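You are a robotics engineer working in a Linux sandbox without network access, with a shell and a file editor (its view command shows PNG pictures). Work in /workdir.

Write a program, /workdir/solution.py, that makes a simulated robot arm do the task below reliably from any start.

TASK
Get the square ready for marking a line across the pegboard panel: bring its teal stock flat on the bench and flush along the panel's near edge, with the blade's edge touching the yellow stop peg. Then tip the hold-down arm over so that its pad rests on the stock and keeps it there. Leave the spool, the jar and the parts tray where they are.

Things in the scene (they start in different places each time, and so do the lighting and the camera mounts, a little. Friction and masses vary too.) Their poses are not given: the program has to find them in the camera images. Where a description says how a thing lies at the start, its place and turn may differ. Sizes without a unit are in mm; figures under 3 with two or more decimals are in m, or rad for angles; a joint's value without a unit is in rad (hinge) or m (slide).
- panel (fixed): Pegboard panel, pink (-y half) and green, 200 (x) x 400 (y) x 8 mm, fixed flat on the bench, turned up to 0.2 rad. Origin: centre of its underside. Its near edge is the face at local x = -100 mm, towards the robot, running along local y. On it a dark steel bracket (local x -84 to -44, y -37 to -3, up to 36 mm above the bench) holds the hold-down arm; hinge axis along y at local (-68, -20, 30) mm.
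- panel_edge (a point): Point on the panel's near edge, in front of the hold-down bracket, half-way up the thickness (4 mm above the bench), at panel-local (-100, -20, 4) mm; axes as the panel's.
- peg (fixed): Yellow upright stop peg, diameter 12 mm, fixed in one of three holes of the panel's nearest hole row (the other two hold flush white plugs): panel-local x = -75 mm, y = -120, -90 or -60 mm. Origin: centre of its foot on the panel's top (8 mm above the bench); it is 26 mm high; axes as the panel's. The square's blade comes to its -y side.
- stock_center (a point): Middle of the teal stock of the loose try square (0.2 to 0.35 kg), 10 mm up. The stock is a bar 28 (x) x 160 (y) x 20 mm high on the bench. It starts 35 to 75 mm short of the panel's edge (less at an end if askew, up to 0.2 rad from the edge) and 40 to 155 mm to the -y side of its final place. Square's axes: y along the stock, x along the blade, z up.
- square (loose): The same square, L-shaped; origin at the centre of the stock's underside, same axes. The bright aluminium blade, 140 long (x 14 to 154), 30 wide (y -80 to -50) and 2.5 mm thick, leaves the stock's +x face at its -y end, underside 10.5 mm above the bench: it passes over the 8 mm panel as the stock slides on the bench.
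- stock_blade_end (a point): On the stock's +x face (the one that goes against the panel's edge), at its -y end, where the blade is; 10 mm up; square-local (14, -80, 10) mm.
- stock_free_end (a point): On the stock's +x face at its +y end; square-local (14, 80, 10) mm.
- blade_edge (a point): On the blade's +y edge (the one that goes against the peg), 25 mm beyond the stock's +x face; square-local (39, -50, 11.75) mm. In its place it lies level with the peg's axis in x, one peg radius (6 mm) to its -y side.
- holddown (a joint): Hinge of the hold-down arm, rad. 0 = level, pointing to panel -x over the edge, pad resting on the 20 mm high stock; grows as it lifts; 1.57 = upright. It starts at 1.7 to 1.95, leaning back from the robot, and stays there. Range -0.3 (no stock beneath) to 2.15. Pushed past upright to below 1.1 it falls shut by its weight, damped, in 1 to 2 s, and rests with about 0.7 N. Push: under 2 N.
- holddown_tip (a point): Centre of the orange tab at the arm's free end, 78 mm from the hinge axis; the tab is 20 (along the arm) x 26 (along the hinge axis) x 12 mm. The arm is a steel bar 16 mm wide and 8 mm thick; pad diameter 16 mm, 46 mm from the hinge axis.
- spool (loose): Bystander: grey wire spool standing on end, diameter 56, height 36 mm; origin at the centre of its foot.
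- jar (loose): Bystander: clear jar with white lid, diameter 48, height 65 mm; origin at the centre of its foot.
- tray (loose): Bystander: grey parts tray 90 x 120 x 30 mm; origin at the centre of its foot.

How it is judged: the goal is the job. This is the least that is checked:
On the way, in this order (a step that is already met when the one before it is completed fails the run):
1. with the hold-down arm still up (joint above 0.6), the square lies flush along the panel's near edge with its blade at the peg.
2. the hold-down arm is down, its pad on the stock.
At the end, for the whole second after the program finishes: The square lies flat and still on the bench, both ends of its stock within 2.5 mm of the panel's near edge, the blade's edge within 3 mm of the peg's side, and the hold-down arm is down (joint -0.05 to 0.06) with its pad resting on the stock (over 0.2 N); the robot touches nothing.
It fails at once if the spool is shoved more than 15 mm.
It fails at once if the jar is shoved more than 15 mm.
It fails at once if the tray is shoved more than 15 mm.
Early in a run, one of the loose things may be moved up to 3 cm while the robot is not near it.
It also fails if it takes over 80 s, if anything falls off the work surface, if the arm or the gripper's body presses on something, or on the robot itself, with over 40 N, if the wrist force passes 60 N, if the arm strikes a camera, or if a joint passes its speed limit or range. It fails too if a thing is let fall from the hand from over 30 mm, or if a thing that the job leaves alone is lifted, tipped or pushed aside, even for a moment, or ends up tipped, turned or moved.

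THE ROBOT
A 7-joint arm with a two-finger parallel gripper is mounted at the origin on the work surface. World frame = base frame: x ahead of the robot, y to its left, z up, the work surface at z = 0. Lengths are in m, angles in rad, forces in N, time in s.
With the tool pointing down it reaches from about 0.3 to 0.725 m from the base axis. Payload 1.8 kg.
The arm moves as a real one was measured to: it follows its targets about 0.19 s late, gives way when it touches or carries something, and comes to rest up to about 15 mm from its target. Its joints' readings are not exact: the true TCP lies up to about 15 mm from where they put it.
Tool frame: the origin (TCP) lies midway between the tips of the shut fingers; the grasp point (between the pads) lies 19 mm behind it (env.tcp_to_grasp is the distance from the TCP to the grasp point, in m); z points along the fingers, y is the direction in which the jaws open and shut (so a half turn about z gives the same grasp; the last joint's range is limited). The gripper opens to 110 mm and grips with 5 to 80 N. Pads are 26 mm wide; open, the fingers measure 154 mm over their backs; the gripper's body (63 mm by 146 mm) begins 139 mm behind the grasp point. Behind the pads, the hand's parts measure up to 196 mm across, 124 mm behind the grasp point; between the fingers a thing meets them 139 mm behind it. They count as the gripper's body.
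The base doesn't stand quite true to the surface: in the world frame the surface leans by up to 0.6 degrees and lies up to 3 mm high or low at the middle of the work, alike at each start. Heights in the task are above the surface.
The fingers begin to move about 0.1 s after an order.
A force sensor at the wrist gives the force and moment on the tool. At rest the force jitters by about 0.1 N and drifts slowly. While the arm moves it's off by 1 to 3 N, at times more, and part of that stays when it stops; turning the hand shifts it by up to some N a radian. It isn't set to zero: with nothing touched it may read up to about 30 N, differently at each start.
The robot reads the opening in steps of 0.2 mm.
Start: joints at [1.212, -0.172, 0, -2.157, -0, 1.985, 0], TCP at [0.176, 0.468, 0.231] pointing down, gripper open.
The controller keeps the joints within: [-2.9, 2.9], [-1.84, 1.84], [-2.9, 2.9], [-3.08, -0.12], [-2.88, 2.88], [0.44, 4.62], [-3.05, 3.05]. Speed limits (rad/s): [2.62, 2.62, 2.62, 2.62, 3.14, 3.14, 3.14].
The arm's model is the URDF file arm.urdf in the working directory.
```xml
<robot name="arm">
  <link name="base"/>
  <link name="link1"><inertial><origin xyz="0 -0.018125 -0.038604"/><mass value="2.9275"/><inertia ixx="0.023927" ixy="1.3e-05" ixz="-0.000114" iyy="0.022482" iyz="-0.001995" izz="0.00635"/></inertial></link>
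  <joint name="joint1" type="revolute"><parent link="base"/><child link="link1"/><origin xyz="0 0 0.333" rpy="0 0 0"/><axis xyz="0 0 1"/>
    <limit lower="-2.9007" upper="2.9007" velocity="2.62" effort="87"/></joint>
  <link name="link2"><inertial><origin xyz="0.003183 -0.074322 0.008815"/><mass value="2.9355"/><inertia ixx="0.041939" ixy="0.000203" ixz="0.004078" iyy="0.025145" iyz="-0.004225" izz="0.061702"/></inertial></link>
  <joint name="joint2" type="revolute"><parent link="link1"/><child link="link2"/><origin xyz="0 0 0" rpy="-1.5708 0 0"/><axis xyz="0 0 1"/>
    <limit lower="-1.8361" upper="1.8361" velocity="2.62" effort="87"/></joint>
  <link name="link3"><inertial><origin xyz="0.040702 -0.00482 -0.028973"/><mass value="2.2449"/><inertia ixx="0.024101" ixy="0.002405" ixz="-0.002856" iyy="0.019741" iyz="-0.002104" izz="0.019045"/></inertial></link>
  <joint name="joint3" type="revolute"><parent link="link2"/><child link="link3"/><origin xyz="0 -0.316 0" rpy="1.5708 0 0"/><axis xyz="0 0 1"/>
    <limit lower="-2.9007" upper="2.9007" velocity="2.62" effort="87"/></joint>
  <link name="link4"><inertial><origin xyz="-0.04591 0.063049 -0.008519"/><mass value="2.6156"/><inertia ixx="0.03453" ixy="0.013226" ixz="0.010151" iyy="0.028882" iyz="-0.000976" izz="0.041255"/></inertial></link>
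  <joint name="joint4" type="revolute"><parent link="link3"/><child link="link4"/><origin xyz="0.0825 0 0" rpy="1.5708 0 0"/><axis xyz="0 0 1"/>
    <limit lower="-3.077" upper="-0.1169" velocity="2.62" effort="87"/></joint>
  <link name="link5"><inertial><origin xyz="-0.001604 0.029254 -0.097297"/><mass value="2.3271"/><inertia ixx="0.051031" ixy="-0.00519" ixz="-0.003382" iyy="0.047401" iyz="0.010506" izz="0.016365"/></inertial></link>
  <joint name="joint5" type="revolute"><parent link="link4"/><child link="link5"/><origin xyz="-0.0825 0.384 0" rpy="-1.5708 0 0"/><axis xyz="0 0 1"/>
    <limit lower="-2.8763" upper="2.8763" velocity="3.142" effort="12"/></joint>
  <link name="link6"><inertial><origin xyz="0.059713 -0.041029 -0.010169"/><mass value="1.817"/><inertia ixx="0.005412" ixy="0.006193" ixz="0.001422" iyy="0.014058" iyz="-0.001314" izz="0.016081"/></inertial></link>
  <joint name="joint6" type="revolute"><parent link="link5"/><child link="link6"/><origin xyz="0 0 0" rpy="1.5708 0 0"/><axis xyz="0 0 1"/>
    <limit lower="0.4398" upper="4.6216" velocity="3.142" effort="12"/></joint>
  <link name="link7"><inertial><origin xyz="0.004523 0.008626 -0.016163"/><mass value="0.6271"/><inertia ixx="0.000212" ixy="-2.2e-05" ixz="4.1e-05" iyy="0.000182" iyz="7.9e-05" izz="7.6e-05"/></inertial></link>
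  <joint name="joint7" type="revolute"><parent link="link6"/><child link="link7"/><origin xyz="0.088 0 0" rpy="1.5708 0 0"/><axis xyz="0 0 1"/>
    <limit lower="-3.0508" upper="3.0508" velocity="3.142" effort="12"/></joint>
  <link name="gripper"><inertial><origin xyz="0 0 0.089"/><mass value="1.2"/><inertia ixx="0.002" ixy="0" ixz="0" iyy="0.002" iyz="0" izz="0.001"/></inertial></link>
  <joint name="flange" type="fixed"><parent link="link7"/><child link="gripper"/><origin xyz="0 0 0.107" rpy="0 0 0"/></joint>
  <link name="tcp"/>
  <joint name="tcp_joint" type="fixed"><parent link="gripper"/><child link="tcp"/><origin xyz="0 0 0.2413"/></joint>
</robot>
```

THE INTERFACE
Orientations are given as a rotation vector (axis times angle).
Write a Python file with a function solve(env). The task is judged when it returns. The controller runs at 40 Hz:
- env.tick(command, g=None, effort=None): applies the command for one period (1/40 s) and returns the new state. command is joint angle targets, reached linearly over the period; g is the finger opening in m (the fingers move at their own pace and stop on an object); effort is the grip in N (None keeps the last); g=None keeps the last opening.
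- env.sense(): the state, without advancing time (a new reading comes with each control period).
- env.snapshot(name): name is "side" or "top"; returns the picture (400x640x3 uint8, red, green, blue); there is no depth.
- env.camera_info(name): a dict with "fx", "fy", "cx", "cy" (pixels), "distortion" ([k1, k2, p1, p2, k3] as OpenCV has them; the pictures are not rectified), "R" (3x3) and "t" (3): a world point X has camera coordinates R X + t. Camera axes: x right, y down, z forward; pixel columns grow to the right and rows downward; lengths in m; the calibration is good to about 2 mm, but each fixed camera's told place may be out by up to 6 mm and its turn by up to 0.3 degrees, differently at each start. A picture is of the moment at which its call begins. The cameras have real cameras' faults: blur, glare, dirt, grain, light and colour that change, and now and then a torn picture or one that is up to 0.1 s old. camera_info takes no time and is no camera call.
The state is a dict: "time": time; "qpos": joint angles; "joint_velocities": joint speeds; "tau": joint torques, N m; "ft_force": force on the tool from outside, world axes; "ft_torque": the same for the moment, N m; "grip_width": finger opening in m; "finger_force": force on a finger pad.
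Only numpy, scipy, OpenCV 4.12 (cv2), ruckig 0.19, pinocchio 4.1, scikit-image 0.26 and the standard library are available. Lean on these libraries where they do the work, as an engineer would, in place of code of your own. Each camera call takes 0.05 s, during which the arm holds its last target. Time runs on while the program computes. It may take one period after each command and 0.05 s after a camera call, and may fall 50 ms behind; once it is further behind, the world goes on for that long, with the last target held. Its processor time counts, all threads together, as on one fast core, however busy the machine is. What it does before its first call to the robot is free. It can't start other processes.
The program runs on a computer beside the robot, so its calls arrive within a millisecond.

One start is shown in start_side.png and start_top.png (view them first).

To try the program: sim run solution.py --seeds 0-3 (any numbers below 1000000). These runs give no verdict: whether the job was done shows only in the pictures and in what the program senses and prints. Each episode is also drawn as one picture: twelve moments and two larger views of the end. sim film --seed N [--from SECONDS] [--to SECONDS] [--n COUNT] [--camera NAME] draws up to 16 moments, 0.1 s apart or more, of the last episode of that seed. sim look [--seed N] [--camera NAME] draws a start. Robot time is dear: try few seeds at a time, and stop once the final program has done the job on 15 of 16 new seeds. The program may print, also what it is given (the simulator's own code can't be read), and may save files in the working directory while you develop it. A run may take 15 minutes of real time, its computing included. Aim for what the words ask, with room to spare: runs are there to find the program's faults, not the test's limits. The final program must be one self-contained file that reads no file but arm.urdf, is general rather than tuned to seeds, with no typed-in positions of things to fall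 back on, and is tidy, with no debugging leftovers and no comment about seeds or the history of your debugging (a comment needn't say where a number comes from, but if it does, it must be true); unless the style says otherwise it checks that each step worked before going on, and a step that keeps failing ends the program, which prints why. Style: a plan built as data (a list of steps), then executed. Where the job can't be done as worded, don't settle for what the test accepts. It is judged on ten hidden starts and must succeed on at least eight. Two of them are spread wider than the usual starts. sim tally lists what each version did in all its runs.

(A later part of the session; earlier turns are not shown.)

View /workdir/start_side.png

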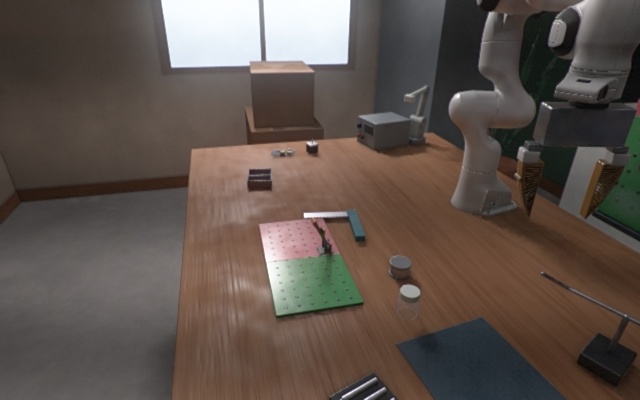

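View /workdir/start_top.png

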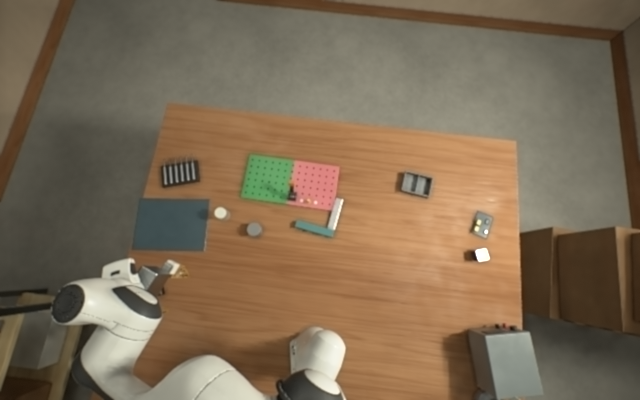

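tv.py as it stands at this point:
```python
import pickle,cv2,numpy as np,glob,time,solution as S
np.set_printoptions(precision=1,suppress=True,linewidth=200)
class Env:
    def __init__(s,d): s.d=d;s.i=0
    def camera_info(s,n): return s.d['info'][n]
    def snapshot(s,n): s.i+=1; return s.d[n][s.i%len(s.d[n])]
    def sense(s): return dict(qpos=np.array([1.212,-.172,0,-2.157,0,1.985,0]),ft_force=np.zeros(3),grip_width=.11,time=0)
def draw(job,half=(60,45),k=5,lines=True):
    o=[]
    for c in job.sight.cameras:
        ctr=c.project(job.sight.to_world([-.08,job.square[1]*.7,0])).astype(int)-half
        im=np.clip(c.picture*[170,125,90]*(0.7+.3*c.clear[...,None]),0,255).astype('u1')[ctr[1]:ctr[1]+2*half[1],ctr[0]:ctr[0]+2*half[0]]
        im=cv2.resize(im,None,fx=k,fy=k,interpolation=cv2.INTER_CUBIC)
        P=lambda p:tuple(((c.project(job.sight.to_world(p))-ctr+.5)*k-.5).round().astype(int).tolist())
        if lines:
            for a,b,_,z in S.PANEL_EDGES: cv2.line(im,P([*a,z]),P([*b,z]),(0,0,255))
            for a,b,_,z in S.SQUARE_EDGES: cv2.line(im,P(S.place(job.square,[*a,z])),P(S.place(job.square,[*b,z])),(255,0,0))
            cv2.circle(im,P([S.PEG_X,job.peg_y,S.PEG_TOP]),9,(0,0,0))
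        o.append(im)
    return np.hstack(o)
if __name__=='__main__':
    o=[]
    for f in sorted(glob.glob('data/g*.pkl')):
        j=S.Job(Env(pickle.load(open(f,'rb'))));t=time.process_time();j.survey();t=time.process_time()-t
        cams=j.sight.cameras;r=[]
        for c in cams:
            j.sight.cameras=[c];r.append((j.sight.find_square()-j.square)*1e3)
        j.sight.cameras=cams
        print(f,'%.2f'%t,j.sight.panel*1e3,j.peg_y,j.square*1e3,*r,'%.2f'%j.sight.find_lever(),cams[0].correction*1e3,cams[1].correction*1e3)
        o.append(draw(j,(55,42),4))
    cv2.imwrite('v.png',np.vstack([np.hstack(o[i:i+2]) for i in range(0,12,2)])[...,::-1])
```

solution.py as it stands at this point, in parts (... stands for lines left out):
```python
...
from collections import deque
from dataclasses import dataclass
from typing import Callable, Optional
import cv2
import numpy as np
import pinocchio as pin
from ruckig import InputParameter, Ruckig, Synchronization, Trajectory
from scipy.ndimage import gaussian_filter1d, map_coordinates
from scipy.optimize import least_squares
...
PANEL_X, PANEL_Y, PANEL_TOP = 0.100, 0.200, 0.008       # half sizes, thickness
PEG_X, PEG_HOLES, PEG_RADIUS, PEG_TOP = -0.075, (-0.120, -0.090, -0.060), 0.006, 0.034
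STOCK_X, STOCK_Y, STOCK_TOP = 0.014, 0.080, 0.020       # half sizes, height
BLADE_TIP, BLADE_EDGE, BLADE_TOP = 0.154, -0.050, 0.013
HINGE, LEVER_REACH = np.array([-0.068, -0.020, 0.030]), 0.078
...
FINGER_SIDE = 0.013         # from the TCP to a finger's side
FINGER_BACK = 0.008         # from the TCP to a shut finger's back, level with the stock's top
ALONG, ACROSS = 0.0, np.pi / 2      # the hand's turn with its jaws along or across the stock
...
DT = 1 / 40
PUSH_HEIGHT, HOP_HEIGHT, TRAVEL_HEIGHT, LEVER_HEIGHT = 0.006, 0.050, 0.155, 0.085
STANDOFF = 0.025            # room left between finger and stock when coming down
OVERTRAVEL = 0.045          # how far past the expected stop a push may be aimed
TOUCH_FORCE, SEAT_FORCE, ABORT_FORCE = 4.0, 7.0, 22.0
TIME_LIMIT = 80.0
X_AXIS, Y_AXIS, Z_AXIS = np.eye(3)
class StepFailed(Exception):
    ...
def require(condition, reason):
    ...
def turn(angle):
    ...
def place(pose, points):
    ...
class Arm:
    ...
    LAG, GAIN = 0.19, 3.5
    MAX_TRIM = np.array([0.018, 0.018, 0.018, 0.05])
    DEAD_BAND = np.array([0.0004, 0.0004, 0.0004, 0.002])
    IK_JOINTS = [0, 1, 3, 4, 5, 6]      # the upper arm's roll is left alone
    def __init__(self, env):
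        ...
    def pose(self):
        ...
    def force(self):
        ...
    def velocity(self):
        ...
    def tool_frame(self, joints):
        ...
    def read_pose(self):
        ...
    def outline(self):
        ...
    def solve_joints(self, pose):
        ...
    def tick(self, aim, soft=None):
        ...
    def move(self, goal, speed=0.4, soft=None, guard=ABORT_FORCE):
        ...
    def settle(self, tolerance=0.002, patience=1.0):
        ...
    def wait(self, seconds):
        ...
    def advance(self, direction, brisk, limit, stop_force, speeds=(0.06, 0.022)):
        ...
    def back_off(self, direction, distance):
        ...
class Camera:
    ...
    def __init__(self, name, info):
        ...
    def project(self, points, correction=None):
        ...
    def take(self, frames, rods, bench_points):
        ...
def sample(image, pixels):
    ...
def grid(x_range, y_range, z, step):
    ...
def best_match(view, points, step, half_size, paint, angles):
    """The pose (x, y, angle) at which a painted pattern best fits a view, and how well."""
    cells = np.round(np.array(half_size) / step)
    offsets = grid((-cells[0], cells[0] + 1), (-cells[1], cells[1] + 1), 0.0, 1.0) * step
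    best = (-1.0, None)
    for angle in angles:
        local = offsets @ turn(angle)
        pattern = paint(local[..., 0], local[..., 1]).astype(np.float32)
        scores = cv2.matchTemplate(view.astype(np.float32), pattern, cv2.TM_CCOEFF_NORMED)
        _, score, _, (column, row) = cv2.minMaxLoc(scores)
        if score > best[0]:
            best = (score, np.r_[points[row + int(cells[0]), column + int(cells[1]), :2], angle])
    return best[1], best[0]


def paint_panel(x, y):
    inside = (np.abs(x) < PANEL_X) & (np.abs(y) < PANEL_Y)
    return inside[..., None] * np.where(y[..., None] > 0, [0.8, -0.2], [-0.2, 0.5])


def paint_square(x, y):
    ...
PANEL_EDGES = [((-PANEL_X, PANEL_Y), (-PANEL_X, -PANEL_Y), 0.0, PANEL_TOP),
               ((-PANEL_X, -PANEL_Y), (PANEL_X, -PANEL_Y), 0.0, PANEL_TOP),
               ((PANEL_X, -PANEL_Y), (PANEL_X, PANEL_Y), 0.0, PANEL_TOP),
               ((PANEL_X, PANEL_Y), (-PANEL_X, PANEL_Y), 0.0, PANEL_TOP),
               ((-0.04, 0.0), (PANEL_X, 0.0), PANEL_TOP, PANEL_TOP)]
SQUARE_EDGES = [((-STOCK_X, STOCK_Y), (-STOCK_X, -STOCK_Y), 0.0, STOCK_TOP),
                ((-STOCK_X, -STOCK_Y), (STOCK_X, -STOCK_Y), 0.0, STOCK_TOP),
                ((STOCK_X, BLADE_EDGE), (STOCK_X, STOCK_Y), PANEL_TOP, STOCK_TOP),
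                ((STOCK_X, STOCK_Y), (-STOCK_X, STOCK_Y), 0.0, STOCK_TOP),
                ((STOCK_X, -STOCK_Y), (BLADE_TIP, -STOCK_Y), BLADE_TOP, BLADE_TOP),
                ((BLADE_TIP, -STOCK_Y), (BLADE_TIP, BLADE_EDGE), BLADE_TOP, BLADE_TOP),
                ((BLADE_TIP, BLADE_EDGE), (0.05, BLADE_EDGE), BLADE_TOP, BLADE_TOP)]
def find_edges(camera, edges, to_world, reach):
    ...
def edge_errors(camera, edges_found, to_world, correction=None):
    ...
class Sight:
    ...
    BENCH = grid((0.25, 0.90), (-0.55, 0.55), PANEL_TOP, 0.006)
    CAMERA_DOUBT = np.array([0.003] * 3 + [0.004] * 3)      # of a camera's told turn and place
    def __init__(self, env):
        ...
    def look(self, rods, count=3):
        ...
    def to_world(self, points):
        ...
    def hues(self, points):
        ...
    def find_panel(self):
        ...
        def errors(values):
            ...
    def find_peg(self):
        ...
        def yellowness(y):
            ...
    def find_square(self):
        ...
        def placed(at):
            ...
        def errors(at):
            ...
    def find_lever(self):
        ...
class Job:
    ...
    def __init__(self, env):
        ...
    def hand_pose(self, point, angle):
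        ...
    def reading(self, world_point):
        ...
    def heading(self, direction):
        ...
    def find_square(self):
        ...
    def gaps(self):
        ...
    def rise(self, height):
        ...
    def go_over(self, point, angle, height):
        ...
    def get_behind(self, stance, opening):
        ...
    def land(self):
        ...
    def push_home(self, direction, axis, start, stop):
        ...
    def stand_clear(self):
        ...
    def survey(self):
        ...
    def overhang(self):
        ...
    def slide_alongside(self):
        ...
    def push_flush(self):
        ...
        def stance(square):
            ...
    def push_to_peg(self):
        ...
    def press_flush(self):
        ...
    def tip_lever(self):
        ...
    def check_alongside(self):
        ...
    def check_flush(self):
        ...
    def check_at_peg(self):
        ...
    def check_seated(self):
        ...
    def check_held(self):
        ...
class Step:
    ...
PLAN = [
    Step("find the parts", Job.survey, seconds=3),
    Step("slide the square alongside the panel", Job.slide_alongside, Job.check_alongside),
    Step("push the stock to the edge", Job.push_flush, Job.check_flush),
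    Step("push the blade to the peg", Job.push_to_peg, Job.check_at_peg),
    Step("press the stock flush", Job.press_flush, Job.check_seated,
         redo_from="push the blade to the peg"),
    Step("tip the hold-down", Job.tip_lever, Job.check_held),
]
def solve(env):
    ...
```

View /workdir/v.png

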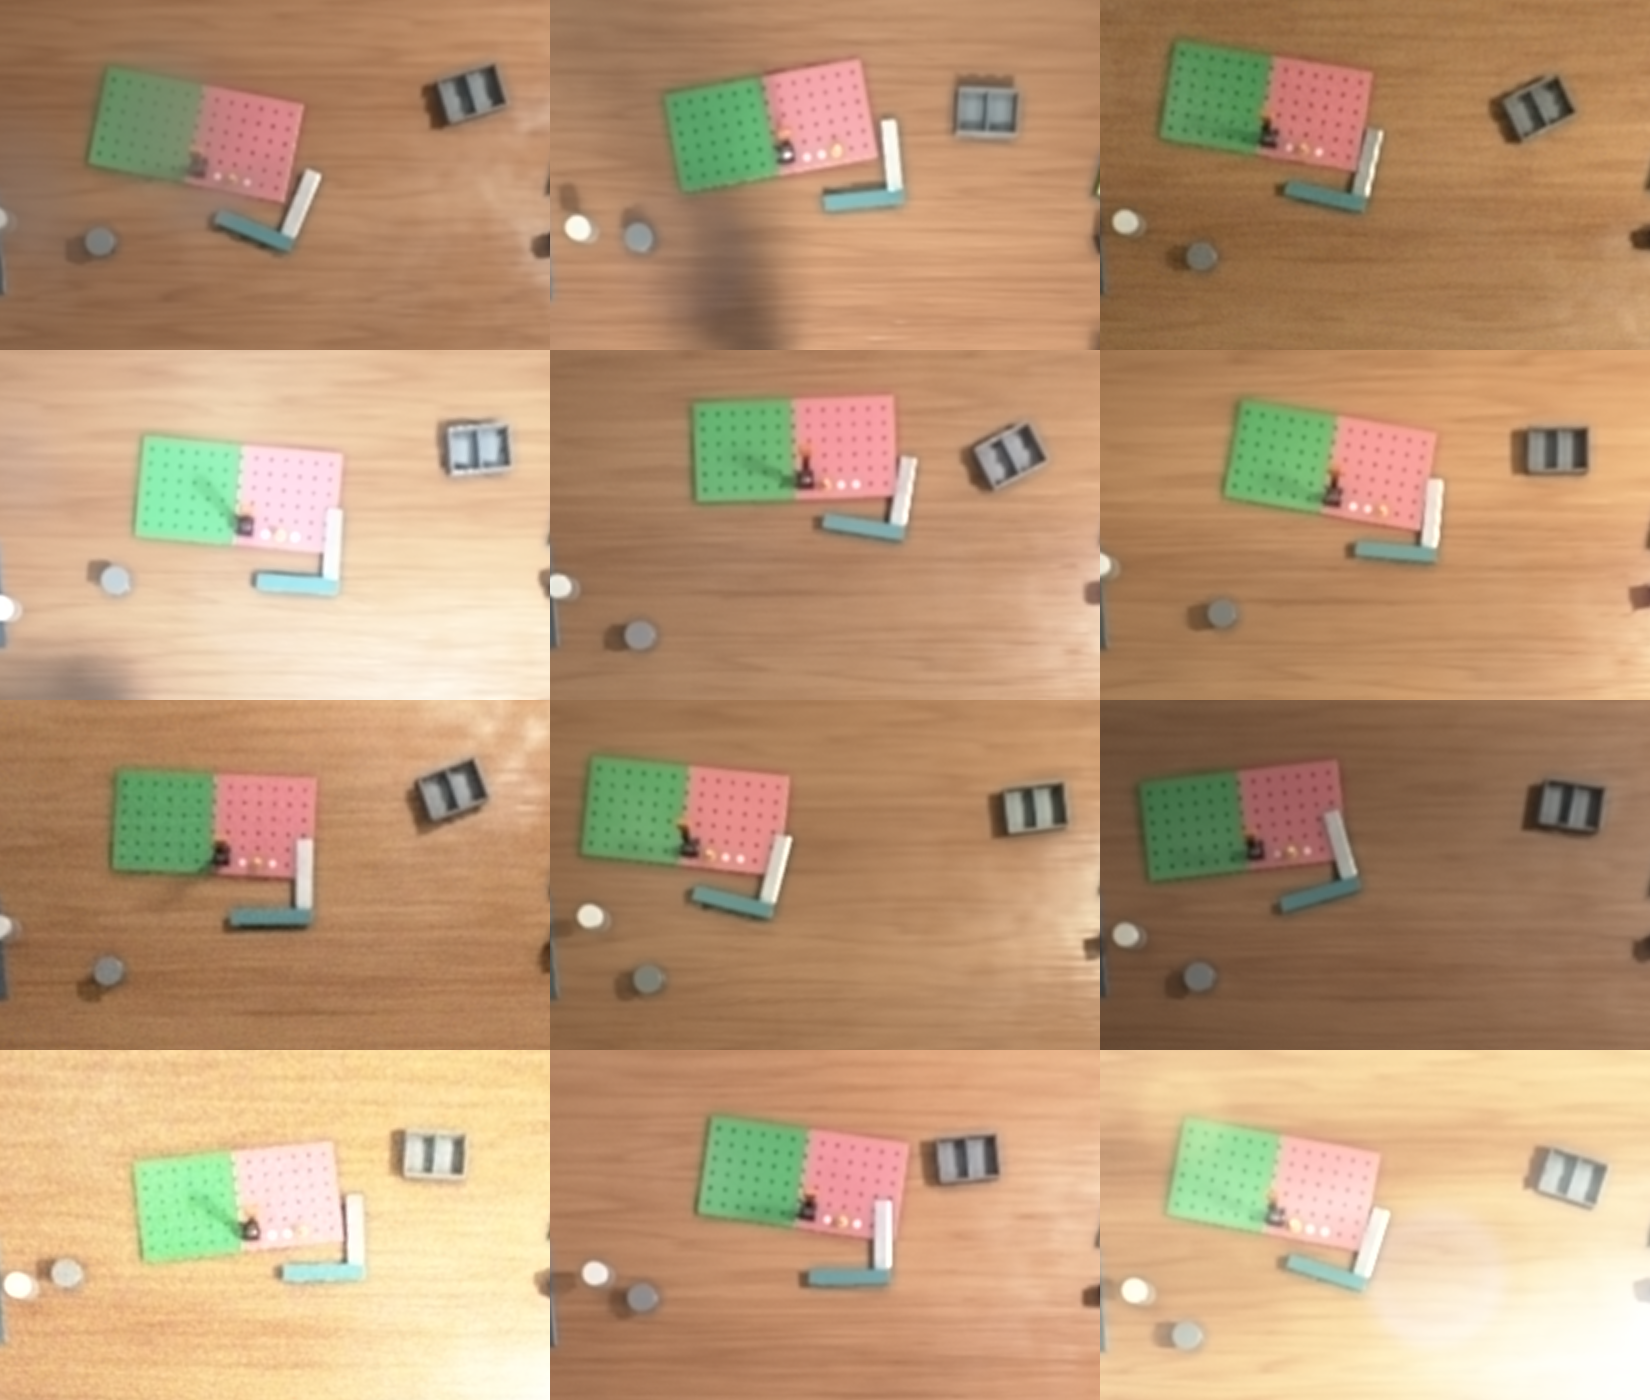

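```bash
cd /workdir; python - <<'E'
s=open('tv.py').read()
s=s.replace("            j.sight.cameras=[c];r.append((j.sight.find_square()-j.square)*1e3)","""            j.sight.cameras=[c]
            try:r.append((j.sight.find_square()-j.square)*1e3)
            except S.StepFailed as e:r.append(str(e))""")
open('tv.py','w').write(s)
E
python tv.py
```

View /workdir/v.png

```text
data/g00.pkl 0.52 [ 632.2  107.8 -194.3] -0.09 [-167.7 -153.4 -185.1] [-0.8 -0.1 -1.7] [0.7 1.3 4.3] 1.71 [-1.1 -0.7  0.9 -0.4 -2.3  1.5] [ 5.4  2.2 -4.5  2.3  8.4  3.8]
data/g01.pkl 0.48 [654.7  56.  176.7] -0.12 [-180.9 -156.6  -79.8] [ 1.3 -0.  -0.9] [-1.6 -0.7  4.4] 1.80 [-1.7 -0.3 -1.  -2.9  2.9  3.7] [ 5.9 -0.1 -1.5 -2.5  4.7  8.9]
data/g02.pkl 0.45 [ 694.   167.2 -162.2] -0.09 [-162.1 -151.   -56.4] the square's edges are hidden the square's edges are hidden 1.80 [-3.2 -0.5  0.8 -0.6 -1.1  3. ] [ 8.2  1.4 -3.8  1.5 14.7  4.2]
data/g03.pkl 0.50 [613.9  26.3 -90.6] -0.09 [-168.1 -133.7   18. ] [-0.7 -0.4  5.7] [ 1.1 -0.4 -9. ] 1.74 [-1.   1.6 -0.   0.3  0.8  2.5] [ 0.6 -0.6  0.3 -0.2  1.6  0.3]
data/g04.pkl 0.52 [704.4  12.6  30.6] -0.06 [-163.7 -134.6 -192.5] [  1.3   1.2 -12.4] [-1.9 -7.1 18.1] 2.04 [-1.7  2.  -2.4 -0.9 -1.1  0.8] [15.1  1.4  2.6  0.8 15.8  5.1]
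data/g05.pkl 0.48 [ 682.7   37.5 -168.7] -0.12 [-152.4 -161.5   83.6] the square's edges are hidden [ 0.7 -1.9 22.7] 1.98 [-8.7 -1.8  1.7 -0.8 -2.   9.7] [10.1  0.8 -1.9  2.4 16.6 14.9]
data/g06.pkl 0.53 [658.4  76.7 -47.5] -0.09 [-180.9 -123.5   47.3] [-1.4 -0.9  0.5] [1.7 3.2 1.9] 1.68 [-3.1  2.6 -1.4  0.9  0.3  4.1] [ 9.3  2.2 -0.6  0.5  9.   0.9]
data/g07.pkl 0.47 [ 676.   227.9 -108.4] -0.06 [-164.4 -117.8 -138. ] [-0.8  0.5  1.9] [ -1.5 -15.7   8.3] 1.83 [-3.6 -1.2 -0.9 -2.2 -0.6  6.7] [-11.6   3.2  -1.8   0.5  -5.6   0.9]
Traceback (most recent call last):
  File "/workdir/tv.py", line 24, in <module>
    j=S.Job(Env(pickle.load(open(f,'rb'))));t=time.process_time();j.survey();t=time.process_time()-t
                                                                  ~~~~~~~~^^
  File "/workdir/solution.py", line 535, in survey
    self.square = self.sight.find_square()
                  ~~~~~~~~~~~~~~~~~~~~~~^^
  File "/workdir/solution.py", line 420, in find_square
    require(sum(len(edges[0]) for edges in found) > 25, "the square's edges are hidden")
    ~~~~~~~^^^^^^^^^^^^^^^^^^^^^^^^^^^^^^^^^^^^^^^^^^^^^^^^^^^^^^^^^^^^^^^^^^^^^^^^^^^^^
  File "/workdir/solution.py", line 47, in require
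    raise StepFailed(reason)
solution.StepFailed: the square's edges are hidden
```

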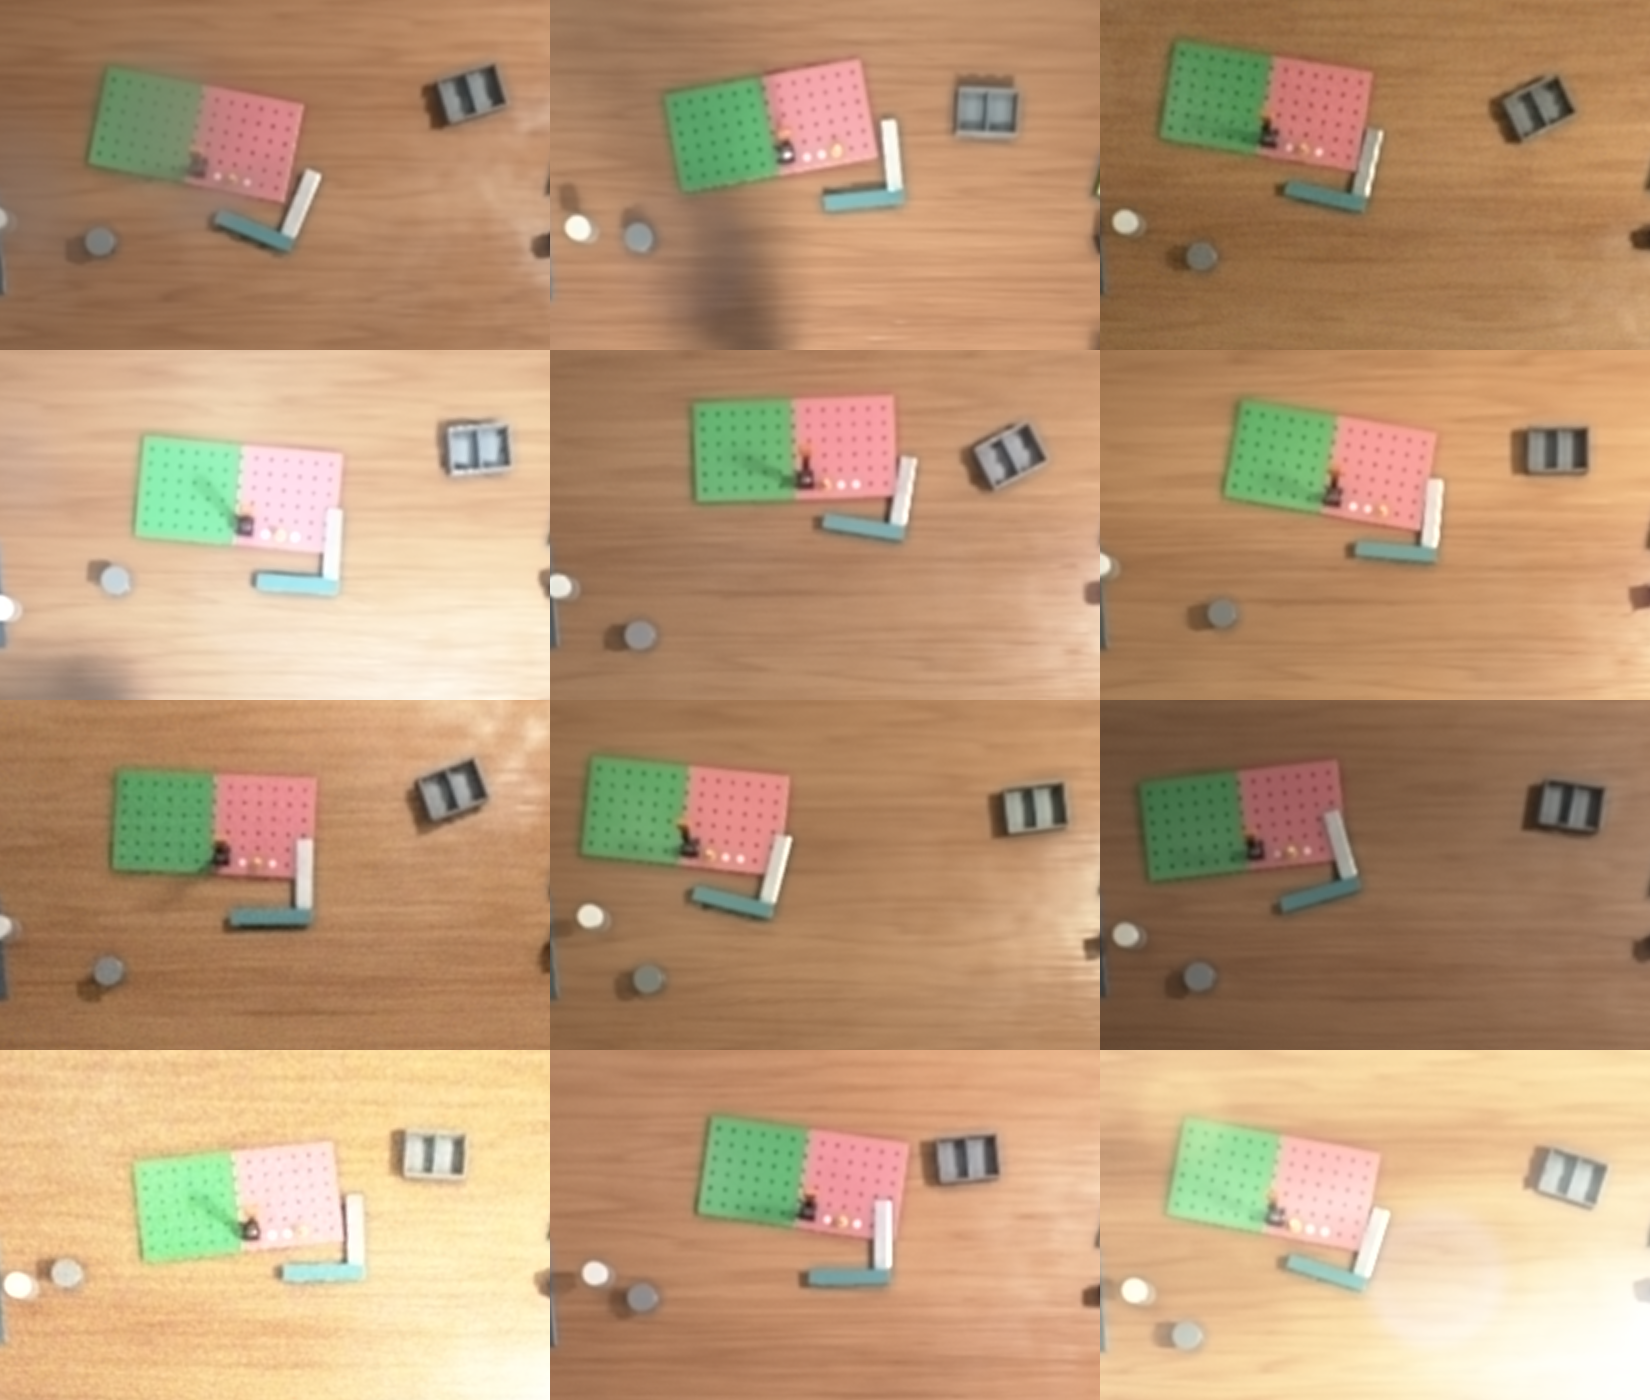

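```bash
cd /workdir; python - <<'E'
s=open('solution.py').read()
a=s.index("    best = (-1.0, None)"); b=s.index("def paint_panel")
s=s[:a]+'''    view, matches = view.astype(np.float32), []
    for angle in angles:
        local = offsets @ turn(angle)
        pattern = paint(local[..., 0], local[..., 1]).astype(np.float32)
        _, score, _, corner = cv2.minMaxLoc(cv2.matchTemplate(view, pattern, cv2.TM_CCOEFF))
        matches.append((score, angle, corner, pattern))
    _, angle, (column, row), pattern = max(matches, key=lambda match: match[0])
    patch = view[row:row + pattern.shape[0], column:column + pattern.shape[1]]
    likeness = cv2.matchTemplate(patch, pattern, cv2.TM_CCOEFF_NORMED).item()
    return np.r_[points[row + int(cells[0]), column + int(cells[1]), :2], angle], likeness


'''+s[b:]
open('solution.py','w').write(s)
E
rm v.png; python tv.py
```

View /workdir/v.png

```text
data/g00.pkl 0.51 [ 632.2  107.8 -194.3] -0.09 [-167.7 -153.4 -185.1] [-0.8 -0.1 -1.7] [0.7 1.3 4.3] 1.71 [-1.1 -0.7  0.9 -0.4 -2.3  1.5] [ 5.4  2.2 -4.5  2.3  8.4  3.8]
data/g01.pkl 0.51 [654.7  56.  176.7] -0.12 [-180.9 -156.6  -79.4] [ 1.3  0.  -1.3] [-1.6 -0.7  4. ] 1.80 [-1.7 -0.3 -1.  -2.9  2.9  3.7] [ 5.9 -0.1 -1.5 -2.5  4.7  8.9]
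data/g02.pkl 0.44 [ 694.   167.2 -162.2] -0.09 [-162.1 -151.   -56.5] [-0.4  1.2 -9.9] [ 0.7  7.8 16.2] 1.80 [-3.2 -0.5  0.8 -0.6 -1.1  3. ] [ 8.2  1.4 -3.8  1.5 14.7  4.2]
data/g03.pkl 0.50 [613.9  26.3 -90.6] -0.09 [-168.1 -133.7   17.9] [-0.8 -0.4  5.8] [ 1.1 -0.4 -8.9] 1.74 [-1.   1.6 -0.   0.3  0.8  2.5] [ 0.6 -0.6  0.3 -0.2  1.6  0.3]
data/g04.pkl 0.49 [704.4  12.6  30.6] -0.06 [-163.7 -134.6 -192.5] [  1.3   1.2 -12.4] [-1.9 -7.1 18.1] 2.04 [-1.7  2.  -2.4 -0.9 -1.1  0.8] [15.1  1.4  2.6  0.8 15.8  5.1]
data/g05.pkl 0.44 [ 682.7   37.5 -168.7] -0.12 [-152.4 -161.6   83.5] [-0.2  0.7 -7.2] [ 0.8 -1.9 22.8] 1.98 [-8.7 -1.8  1.7 -0.8 -2.   9.7] [10.1  0.8 -1.9  2.4 16.6 14.9]
data/g06.pkl 0.46 [658.4  76.7 -47.5] -0.09 [-180.9 -123.5   47.3] [-1.4 -0.9  0.5] [1.7 3.2 1.9] 1.68 [-3.1  2.6 -1.4  0.9  0.3  4.1] [ 9.3  2.2 -0.6  0.5  9.   0.9]
data/g07.pkl 0.50 [ 676.3  227.8 -108.5] -0.06 [-164.4 -117.7 -138. ] [-0.9  0.5  2.1] [ -1.5 -15.8   9.1] 1.83 [-3.8 -1.3 -1.1 -2.2 -0.5  6.5] [-11.6   3.6  -1.9   0.4  -5.6   0.9]
data/g08.pkl 0.47 [661.8 215.5 113. ] -0.09 [-165.3 -138.8  173.8] [-0.2  0.3 -8.5] [ 0.3 -1.5 36.1] 1.68 [-2.4  0.8  0.6 -1.  -2.3  7.5] [12.7  1.  -0.7  3.   9.8  7.3]
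data/g09.pkl 0.46 [596.7  24.2 117.7] -0.12 [-161.7 -154.4  -83.3] [ 0.8 -0.  -0.4] [-1.5 -3.1 15.4] 1.83 [ 0.   0.3  8.9 -1.1 -1.6  0.7] [ 0.8 -1.2 -5.5  1.3  7.9  6.1]
data/g10.pkl 0.51 [ 646.3   -3.5 -143.4] -0.09 [-183.6 -123.2  147.3] [-0.5  0.  -5. ] [ 0.5  0.7 11.9] 1.80 [-1.8  1.2  1.7  0.1 -1.6 10.2] [ 0.5  0.2 -1.5  2.3  4.   2.2]
data/g11.pkl 0.46 [ 647.7  154.5 -186.1] -0.06 [-156.8 -143.3 -114.2] [ 0.1  1.5 -9. ] [-0.3 -6.7 13.8] 1.83 [-9.4 -0.  -1.7 -1.5  1.3  2.5] [ 4.9  1.6 -1.5 -1.2  1.9  2.5]
```

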